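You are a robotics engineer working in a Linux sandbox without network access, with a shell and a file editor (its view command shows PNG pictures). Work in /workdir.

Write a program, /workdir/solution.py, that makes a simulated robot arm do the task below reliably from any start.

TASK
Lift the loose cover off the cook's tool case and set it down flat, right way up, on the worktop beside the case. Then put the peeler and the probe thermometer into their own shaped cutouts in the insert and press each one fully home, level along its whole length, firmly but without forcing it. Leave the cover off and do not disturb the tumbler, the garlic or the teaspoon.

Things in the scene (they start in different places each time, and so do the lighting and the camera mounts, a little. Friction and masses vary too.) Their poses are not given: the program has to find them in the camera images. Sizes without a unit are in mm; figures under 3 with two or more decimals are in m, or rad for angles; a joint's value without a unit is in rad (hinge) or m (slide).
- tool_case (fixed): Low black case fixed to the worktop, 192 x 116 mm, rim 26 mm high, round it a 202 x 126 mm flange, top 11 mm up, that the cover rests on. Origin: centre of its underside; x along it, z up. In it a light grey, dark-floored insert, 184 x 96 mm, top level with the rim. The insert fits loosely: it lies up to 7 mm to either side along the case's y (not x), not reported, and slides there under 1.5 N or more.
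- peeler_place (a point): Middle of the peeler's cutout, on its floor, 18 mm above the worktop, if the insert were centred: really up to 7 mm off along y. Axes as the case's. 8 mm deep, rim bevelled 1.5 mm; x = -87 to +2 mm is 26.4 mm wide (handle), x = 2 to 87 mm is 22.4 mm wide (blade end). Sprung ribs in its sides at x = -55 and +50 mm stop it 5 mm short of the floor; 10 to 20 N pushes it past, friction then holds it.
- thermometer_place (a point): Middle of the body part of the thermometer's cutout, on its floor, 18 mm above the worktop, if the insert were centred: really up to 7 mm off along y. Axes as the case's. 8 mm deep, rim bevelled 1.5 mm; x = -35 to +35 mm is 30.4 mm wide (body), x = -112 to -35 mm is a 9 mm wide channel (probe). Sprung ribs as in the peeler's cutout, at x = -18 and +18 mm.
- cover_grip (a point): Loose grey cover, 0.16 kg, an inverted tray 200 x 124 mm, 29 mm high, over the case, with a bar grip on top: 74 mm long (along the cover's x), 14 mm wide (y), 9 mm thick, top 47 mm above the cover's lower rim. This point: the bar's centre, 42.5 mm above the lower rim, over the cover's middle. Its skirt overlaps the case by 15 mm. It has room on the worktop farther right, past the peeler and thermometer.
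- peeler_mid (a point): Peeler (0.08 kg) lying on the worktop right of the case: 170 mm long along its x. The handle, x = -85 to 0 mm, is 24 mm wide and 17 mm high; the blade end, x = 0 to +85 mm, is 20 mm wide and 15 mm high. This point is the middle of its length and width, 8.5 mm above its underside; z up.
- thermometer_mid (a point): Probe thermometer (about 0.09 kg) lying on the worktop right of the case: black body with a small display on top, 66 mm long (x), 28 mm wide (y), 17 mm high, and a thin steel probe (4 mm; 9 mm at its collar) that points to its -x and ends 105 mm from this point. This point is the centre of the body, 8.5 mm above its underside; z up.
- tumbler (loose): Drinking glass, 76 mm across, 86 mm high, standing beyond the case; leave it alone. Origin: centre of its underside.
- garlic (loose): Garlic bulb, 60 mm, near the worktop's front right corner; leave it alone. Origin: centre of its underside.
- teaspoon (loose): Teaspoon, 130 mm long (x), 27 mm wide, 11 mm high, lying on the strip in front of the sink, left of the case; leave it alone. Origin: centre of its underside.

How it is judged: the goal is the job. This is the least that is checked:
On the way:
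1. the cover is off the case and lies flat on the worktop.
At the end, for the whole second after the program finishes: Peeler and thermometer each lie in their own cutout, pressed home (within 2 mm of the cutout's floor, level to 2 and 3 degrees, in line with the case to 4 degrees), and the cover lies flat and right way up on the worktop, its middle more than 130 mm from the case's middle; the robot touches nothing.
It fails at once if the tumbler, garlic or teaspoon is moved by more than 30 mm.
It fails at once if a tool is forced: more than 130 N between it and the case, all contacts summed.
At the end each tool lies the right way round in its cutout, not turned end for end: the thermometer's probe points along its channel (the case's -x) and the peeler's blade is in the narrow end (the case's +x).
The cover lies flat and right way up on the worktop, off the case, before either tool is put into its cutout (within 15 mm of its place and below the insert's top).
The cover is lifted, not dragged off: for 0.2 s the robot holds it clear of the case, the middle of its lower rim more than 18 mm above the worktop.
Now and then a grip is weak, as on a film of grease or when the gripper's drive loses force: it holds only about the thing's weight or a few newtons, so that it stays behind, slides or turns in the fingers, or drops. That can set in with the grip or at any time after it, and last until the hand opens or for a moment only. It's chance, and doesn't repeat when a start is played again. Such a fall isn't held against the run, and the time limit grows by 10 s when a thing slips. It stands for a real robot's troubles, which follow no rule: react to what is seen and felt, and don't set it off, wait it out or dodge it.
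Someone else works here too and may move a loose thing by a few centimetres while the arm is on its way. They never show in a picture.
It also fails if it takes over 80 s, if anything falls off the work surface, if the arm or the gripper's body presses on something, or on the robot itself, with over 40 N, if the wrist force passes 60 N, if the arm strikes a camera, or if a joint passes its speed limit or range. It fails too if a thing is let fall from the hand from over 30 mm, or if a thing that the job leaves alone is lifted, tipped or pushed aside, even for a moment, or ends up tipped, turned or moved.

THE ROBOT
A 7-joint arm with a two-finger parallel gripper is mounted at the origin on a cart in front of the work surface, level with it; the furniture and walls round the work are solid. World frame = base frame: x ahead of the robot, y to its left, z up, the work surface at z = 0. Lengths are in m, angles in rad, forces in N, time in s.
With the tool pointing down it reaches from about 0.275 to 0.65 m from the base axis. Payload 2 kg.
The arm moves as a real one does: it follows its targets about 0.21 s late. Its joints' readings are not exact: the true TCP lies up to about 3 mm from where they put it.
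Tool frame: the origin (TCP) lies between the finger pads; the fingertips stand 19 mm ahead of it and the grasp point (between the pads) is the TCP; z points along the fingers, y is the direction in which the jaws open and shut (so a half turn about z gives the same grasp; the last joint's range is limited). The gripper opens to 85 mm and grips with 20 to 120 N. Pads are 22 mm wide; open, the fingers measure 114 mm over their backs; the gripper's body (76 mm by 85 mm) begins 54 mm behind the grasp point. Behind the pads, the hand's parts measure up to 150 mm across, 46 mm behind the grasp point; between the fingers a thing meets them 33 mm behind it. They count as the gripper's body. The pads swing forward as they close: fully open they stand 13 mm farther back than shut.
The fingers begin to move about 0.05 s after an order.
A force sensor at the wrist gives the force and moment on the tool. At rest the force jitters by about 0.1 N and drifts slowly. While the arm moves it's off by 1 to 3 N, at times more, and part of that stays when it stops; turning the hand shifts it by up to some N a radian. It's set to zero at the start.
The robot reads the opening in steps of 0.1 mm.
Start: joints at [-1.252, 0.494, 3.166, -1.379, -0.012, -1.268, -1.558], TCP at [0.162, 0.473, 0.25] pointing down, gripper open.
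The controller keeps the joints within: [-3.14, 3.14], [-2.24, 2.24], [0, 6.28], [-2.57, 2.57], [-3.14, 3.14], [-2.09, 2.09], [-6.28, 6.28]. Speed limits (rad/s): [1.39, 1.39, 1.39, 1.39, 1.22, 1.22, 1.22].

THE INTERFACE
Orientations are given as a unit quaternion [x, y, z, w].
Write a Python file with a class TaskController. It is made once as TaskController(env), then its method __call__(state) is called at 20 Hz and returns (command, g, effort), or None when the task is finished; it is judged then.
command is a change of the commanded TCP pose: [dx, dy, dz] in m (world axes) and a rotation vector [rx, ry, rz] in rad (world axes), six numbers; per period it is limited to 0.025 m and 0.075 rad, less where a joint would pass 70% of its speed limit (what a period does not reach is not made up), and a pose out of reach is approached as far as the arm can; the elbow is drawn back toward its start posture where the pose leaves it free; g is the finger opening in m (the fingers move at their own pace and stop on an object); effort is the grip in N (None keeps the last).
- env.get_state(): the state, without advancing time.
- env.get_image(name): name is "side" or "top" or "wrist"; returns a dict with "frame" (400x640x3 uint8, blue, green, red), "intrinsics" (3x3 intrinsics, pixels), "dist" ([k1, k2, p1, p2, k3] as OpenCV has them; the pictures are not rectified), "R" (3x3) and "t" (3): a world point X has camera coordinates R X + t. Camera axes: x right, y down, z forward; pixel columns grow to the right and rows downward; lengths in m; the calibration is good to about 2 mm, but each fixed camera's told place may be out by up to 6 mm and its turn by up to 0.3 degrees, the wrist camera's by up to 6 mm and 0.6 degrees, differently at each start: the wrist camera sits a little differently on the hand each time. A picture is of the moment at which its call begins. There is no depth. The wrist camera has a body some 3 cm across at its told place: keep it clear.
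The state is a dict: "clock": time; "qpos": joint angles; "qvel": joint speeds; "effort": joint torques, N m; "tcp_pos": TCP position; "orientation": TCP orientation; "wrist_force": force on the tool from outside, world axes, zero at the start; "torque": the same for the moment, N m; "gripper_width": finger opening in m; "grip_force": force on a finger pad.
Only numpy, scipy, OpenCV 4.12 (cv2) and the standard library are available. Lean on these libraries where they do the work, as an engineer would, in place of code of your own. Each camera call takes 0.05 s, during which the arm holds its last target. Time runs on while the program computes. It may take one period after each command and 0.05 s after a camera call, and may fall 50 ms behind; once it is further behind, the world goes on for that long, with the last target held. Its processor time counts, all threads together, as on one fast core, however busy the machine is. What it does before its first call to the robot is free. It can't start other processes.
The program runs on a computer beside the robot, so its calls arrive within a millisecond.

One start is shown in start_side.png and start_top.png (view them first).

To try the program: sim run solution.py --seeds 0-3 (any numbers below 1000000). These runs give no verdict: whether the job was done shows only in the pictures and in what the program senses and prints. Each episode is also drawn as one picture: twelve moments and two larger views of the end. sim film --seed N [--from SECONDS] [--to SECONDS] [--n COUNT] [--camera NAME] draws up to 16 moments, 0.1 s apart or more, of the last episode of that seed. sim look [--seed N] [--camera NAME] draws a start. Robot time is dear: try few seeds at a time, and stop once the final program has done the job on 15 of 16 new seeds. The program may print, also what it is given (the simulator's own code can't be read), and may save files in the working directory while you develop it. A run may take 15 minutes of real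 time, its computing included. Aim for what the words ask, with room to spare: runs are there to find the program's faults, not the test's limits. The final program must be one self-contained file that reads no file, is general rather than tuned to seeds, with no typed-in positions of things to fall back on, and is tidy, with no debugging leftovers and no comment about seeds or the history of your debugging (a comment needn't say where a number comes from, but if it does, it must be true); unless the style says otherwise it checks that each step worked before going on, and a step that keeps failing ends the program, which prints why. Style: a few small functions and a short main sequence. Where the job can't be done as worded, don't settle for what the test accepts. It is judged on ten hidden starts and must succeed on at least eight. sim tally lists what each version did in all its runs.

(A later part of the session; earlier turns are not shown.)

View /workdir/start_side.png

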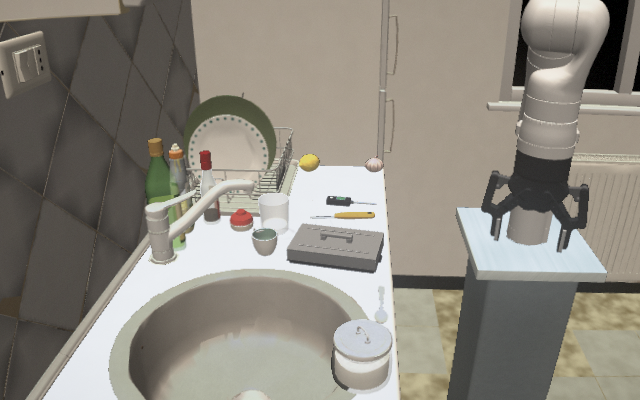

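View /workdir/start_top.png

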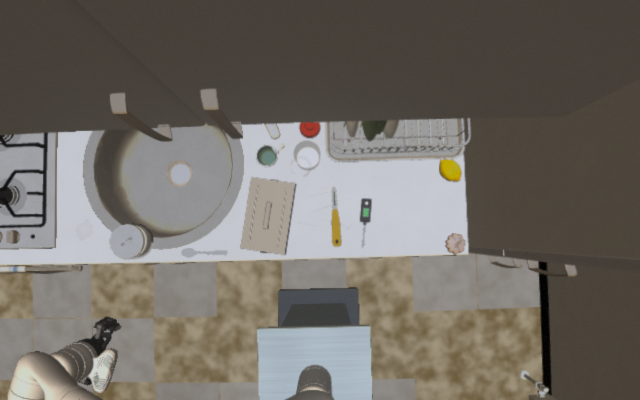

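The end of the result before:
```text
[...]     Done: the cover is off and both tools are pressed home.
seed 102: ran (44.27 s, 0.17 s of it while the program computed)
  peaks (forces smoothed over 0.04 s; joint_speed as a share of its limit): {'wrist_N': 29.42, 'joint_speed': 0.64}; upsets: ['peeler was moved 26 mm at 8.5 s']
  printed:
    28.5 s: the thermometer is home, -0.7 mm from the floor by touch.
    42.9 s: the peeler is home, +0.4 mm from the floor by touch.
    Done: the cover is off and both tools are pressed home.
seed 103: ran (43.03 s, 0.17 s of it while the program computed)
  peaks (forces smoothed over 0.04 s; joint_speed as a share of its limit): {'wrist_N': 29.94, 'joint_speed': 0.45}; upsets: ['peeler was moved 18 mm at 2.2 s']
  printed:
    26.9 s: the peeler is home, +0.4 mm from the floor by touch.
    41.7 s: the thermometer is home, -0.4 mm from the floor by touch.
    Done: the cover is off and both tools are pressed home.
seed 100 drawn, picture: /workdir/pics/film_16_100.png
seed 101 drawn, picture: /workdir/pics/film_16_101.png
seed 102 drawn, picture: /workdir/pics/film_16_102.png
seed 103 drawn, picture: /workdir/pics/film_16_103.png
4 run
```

```bash
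cd /workdir; sim run solution.py --seeds 104-107; python3 -c "
import cv2,numpy as np,glob
f=[cv2.resize(cv2.imread(sorted(glob.glob(f'pics/film_*_{s}.png'))[-1])[675:],None,fx=.8,fy=.8,interpolation=cv2.INTER_AREA) for s in range(100,108)]
cv2.imwrite('m.png',np.vstack([np.hstack(f[i:i+2]) for i in range(0,8,2)]))"
```

View /workdir/m.png

```text
seed 104: ran (43.93 s, 0.18 s of it while the program computed)
  peaks (forces smoothed over 0.04 s; joint_speed as a share of its limit): {'wrist_N': 28.92, 'joint_speed': 0.67}
  printed:
    28.5 s: the thermometer is home, -0.7 mm from the floor by touch.
    42.6 s: the peeler is home, +0.4 mm from the floor by touch.
    Done: the cover is off and both tools are pressed home.
seed 105: ran (44.37 s, 0.27 s of it while the program computed)
  peaks (forces smoothed over 0.04 s; joint_speed as a share of its limit): {'wrist_N': 28.74, 'joint_speed': 0.47}; upsets: ['peeler was moved 29 mm at 8.8 s']
  printed:
    28.3 s: the thermometer is home, -0.6 mm from the floor by touch.
    43.0 s: the peeler is home, +0.1 mm from the floor by touch.
    Done: the cover is off and both tools are pressed home.
seed 106: ran (43.22 s, 0.27 s of it while the program computed)
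  peaks (forces smoothed over 0.04 s; joint_speed as a share of its limit): {'wrist_N': 29.25, 'joint_speed': 0.67}
  printed:
    28.4 s: the thermometer is home, -0.3 mm from the floor by touch.
    41.9 s: the peeler is home, +0.0 mm from the floor by touch.
    Done: the cover is off and both tools are pressed home.
seed 107: ran (43.46 s, 0.21 s of it while the program computed)
  peaks (forces smoothed over 0.04 s; joint_speed as a share of its limit): {'wrist_N': 28.99, 'joint_speed': 0.5}
  printed:
    28.1 s: the thermometer is home, -0.3 mm from the floor by touch.
    42.1 s: the peeler is home, -0.1 mm from the floor by touch.
    Done: the cover is off and both tools are pressed home.
seed 104 drawn, picture: /workdir/pics/film_20_104.png
seed 105 drawn, picture: /workdir/pics/film_20_105.png
seed 106 drawn, picture: /workdir/pics/film_20_106.png
seed 107 drawn, picture: /workdir/pics/film_20_107.png
4 run
```

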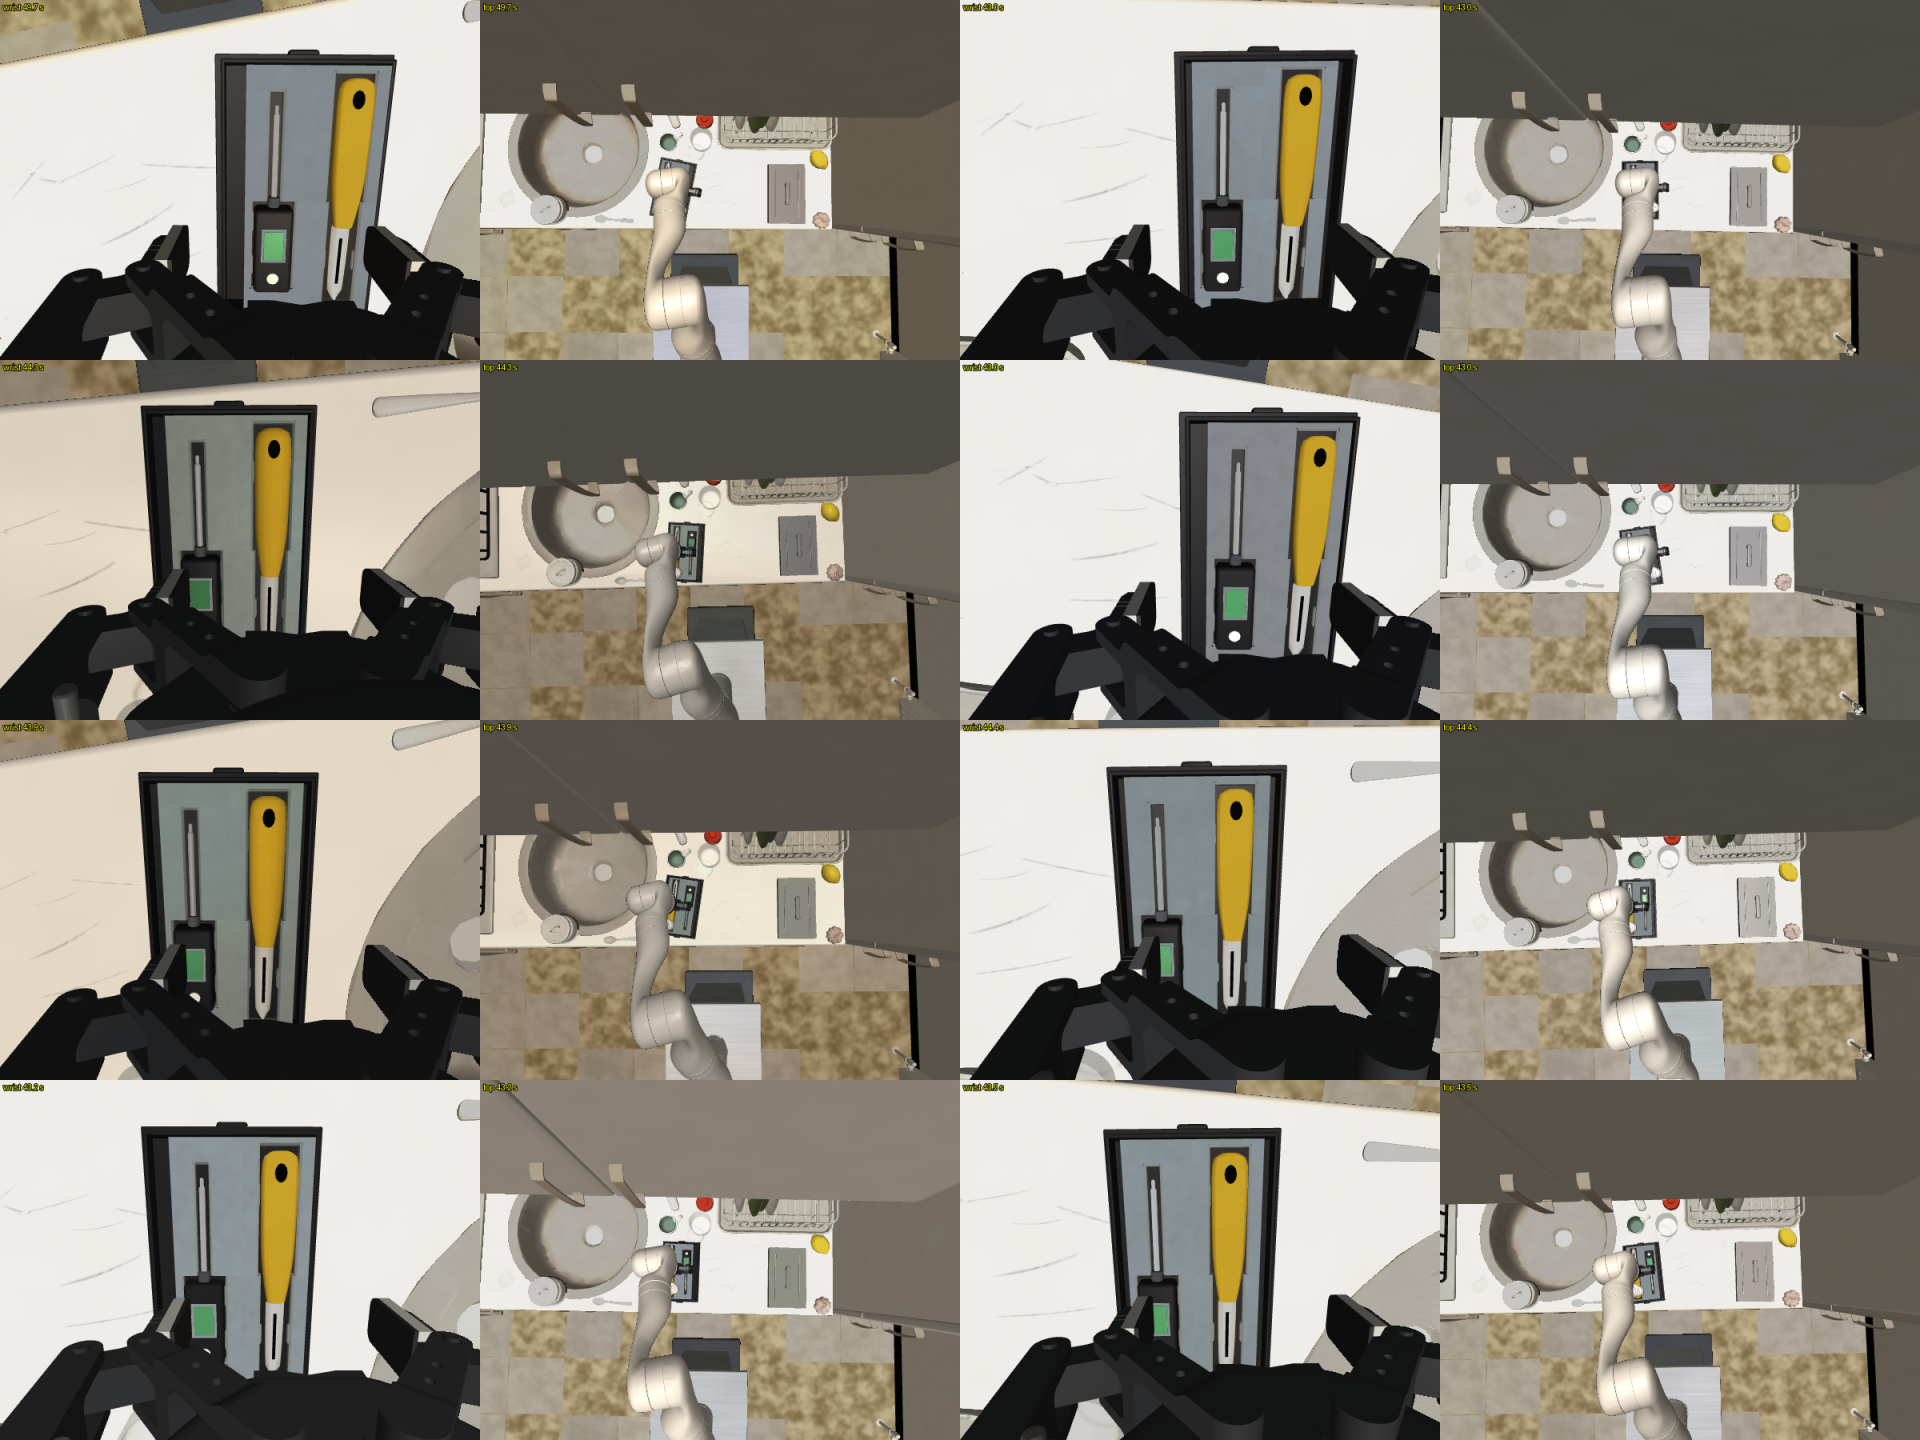

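```bash
cd /workdir; sim run solution.py --seeds 108-111 | grep -v drawn;  sim run solution.py --seeds 112-115 | grep -v drawn; python3 -c "
import cv2,numpy as np,glob
f=[cv2.resize(cv2.imread(sorted(glob.glob(f'pics/film_*_{s}.png'))[-1])[675:],None,fx=.8,fy=.8,interpolation=cv2.INTER_AREA) for s in range(108,116)]
cv2.imwrite('m.png',np.vstack([np.hstack(f[i:i+2]) for i in range(0,8,2)]))"; sim tally
```

View /workdir/m.png

```text
seed 108: ran (43.53 s, 0.28 s of it while the program computed)
  peaks (forces smoothed over 0.04 s; joint_speed as a share of its limit): {'wrist_N': 28.66, 'joint_speed': 0.48}; upsets: ['peeler was moved 27 mm at 2.6 s']
  printed:
    27.5 s: the peeler is home, +0.2 mm from the floor by touch.
    42.2 s: the thermometer is home, -0.5 mm from the floor by touch.
    Done: the cover is off and both tools are pressed home.
seed 109: ran (48.41 s, 0.21 s of it while the program computed)
  peaks (forces smoothed over 0.04 s; joint_speed as a share of its limit): {'wrist_N': 29.32, 'joint_speed': 0.64}
  printed:
    28.8 s: the thermometer is home, -0.8 mm from the floor by touch.
    33.2 s, stowing the peeler: it slipped out of the fingers
    47.1 s: the peeler is home, +0.1 mm from the floor by touch.
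    Done: the cover is off and both tools are pressed home.
seed 110: ran (48.13 s, 0.38 s of it while the program computed)
  peaks (forces smoothed over 0.04 s; joint_speed as a share of its limit): {'wrist_N': 29.01, 'joint_speed': 0.6}
  printed:
    18.5 s, stowing the peeler: it slipped out of the fingers
    32.1 s: the peeler is home, -0.0 mm from the floor by touch.
    46.8 s: the thermometer is home, -0.6 mm from the floor by touch.
    Done: the cover is off and both tools are pressed home.
seed 111: ran (42.74 s, 0.29 s of it while the program computed)
  peaks (forces smoothed over 0.04 s; joint_speed as a share of its limit): {'wrist_N': 30.65, 'joint_speed': 0.51}
  printed:
    27.8 s: the thermometer is home, -0.5 mm from the floor by touch.
    41.4 s: the peeler is home, +0.1 mm from the floor by touch.
    Done: the cover is off and both tools are pressed home.
4 run
seed 112: ran (44.36 s, 0.16 s of it while the program computed)
  peaks (forces smoothed over 0.04 s; joint_speed as a share of its limit): {'wrist_N': 29.31, 'joint_speed': 0.7}
  printed:
    28.7 s: the thermometer is home, -0.5 mm from the floor by touch.
    43.0 s: the peeler is home, +0.2 mm from the floor by touch.
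    Done: the cover is off and both tools are pressed home.
seed 113: ran (23.56 s, 0.06 s of it while the program computed)
  peaks (forces smoothed over 0.04 s; joint_speed as a share of its limit): {'wrist_N': 11.48, 'joint_speed': 0.48}
  printed:
    7.8 s, taking the cover off: it has shifted in the fingers
    12.3 s, taking the cover off: the fingers closed to 0 mm
    17.8 s, taking the cover off: it has shifted in the fingers
    22.3 s, taking the cover off: the fingers closed to 0 mm
    Stopped: taking the cover off failed 4 times.
seed 114: ran (42.42 s, 0.27 s of it while the program computed)
  peaks (forces smoothed over 0.04 s; joint_speed as a share of its limit): {'wrist_N': 29.32, 'joint_speed': 0.45}
  printed:
    27.8 s: the thermometer is home, -0.5 mm from the floor by touch.
    41.1 s: the peeler is home, +0.1 mm from the floor by touch.
    Done: the cover is off and both tools are pressed home.
seed 115: ran (43.3 s, 0.1 s of it while the program computed)
  peaks (forces smoothed over 0.04 s; joint_speed as a share of its limit): {'wrist_N': 29.63, 'joint_speed': 0.52}
  printed:
    27.2 s: the peeler is home, -1.7 mm from the floor by touch.
    42.0 s: the thermometer is home, -0.4 mm from the floor by touch.
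    Done: the cover is off and both tools are pressed home.
4 run
version 1, dev/p0.py: 1 runs, on seeds 1; peak wrist force 0 N, highest fall 0 mm, largest shift of a thing to be left alone 0 mm
version 2, dev/p1.py: 1 runs, on seeds 1; peak wrist force 20 N, highest fall 0 mm, largest shift of a thing to be left alone 0 mm
version 3, dev/logged.py: 2 runs, on seeds 1-2; peak wrist force 30 N, highest fall 0 mm, largest shift of a thing to be left alone 0 mm
version 4, dev/logged.py: 3 runs, on seeds 2-4; peak wrist force 30 N, highest fall 0 mm, largest shift of a thing to be left alone 0 mm
version 5, dev/logged.py: 1 runs, on seeds 15; peak wrist force 3 N, highest fall 10 mm, largest shift of a thing to be left alone 0 mm
version 6, dev/logged.py: 1 runs, on seeds 24; peak wrist force 30 N, highest fall 17 mm, largest shift of a thing to be left alone 0 mm
version 7, dev/logged.py: 1 runs, on seeds 20; peak wrist force 30 N, highest fall 10 mm, largest shift of a thing to be left alone 0 mm
version 8, dev/logged.py: 1 runs, on seeds 15; peak wrist force 29 N, highest fall 8 mm, largest shift of a thing to be left alone 0 mm
version 9, dev/logged.py: 1 runs, on seeds 17; peak wrist force 29 N, highest fall 6 mm, largest shift of a thing to be left alone 0 mm
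version 10, solution.py as it stands: 16 runs, on seeds 100-115; peak wrist force 31 N, highest fall 4 mm, largest shift of a thing to be left alone 0 mm
```

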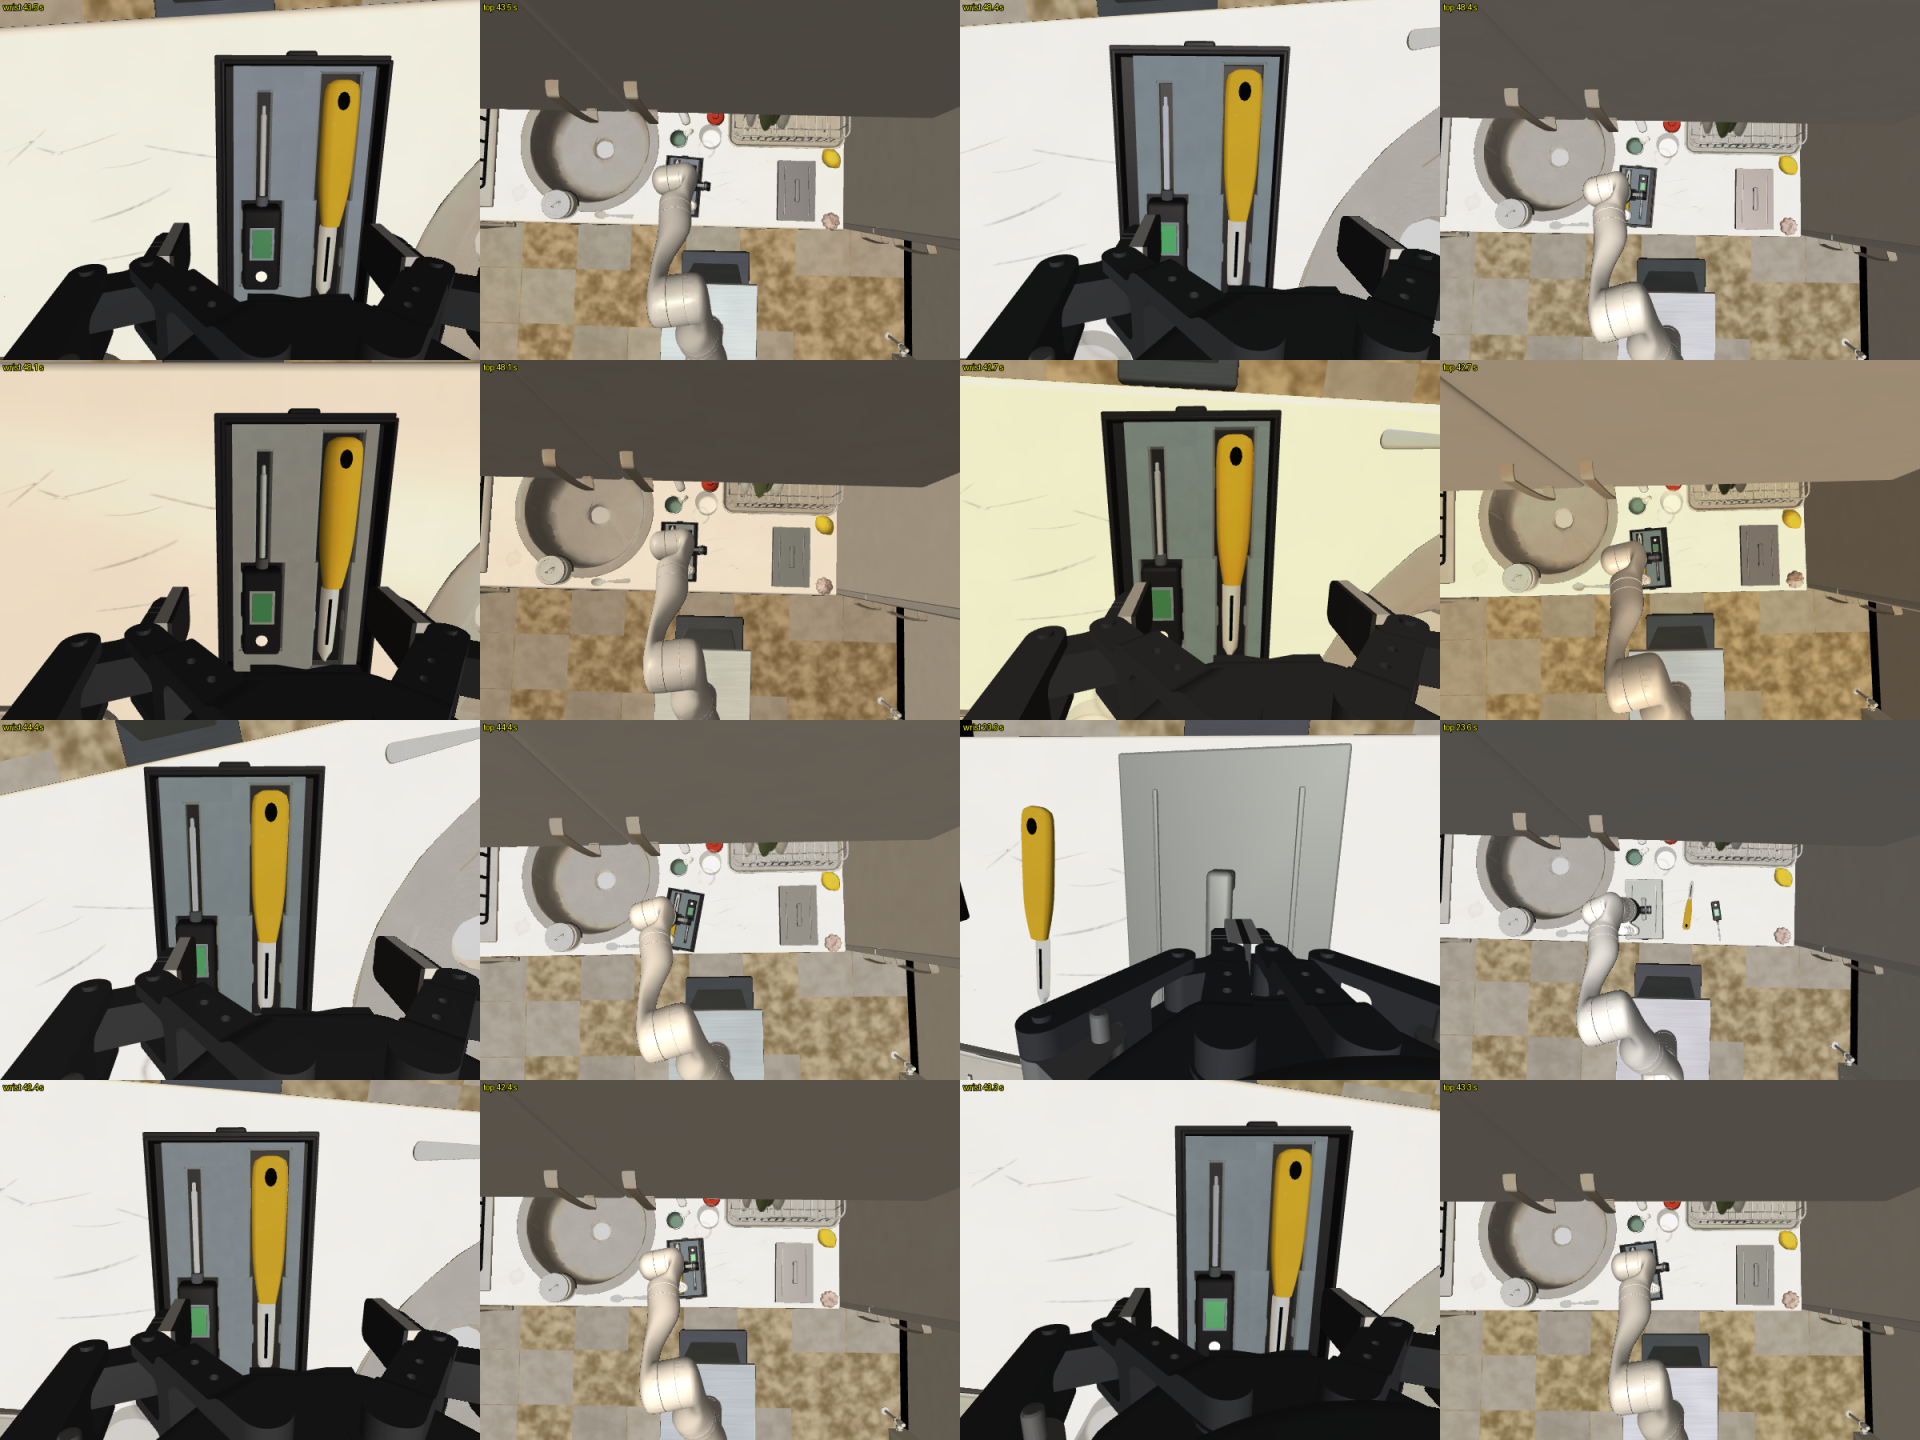

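```bash
cd /workdir; sim film --seed 113 --from 3 --to 13 --n 16 --camera wrist | tee /tmp/o; cp $(grep -o '/workdir/pics/[^ ]*png' /tmp/o | tail -1) m.png
```

View /workdir/m.png

```text
picture: /workdir/pics/part_0_113.png
```

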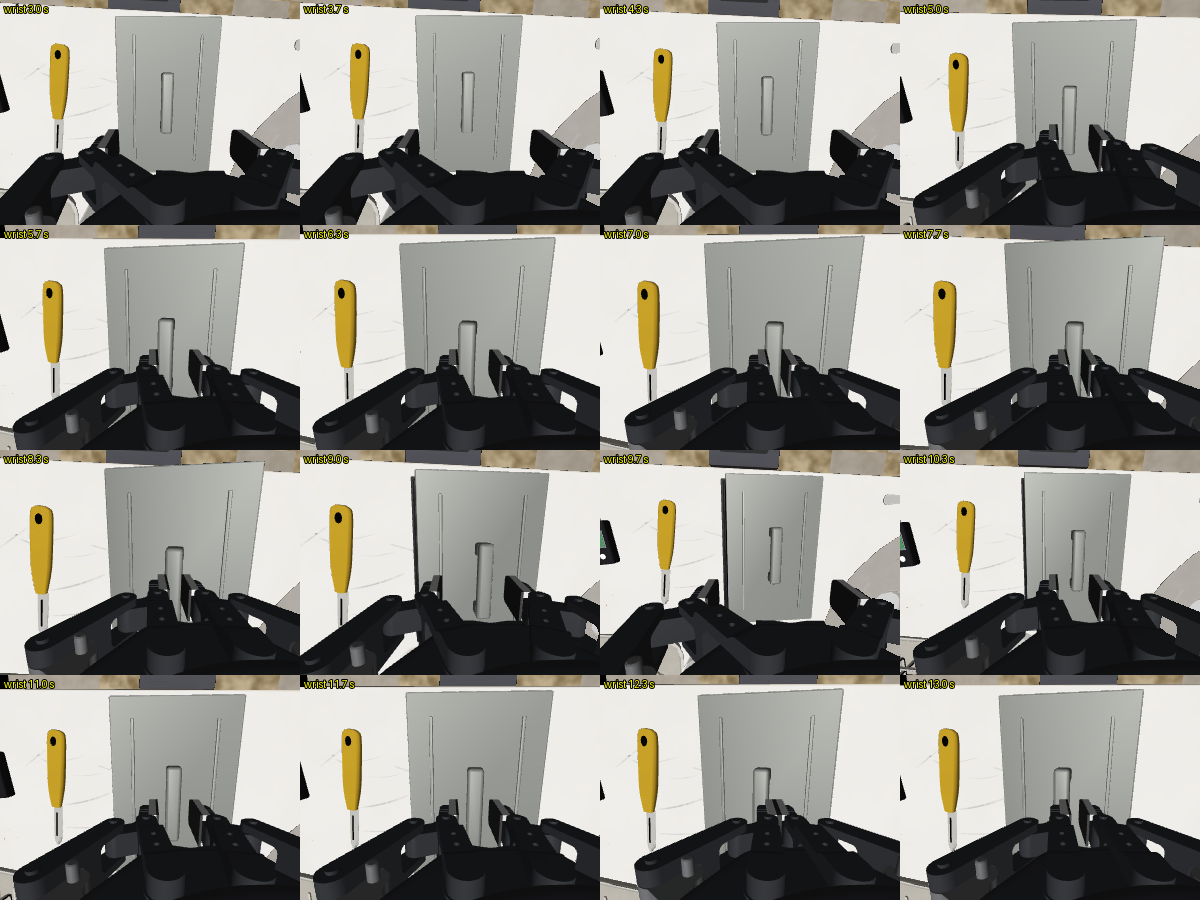

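```bash
cd /workdir; rm -rf m.png m0.png m1.png m2.png __pycache__; sim tally | tail -1; grep -n -i "seed\|open(\|debug\|pickle" solution.py; ls
```

```text
version 10, solution.py as it stands: 16 runs, on seeds 100-115; peak wrist force 31 N, highest fall 4 mm, largest shift of a thing to be left alone 0 mm
dev
pics
solution.py
start_side.png
start_top.png
```

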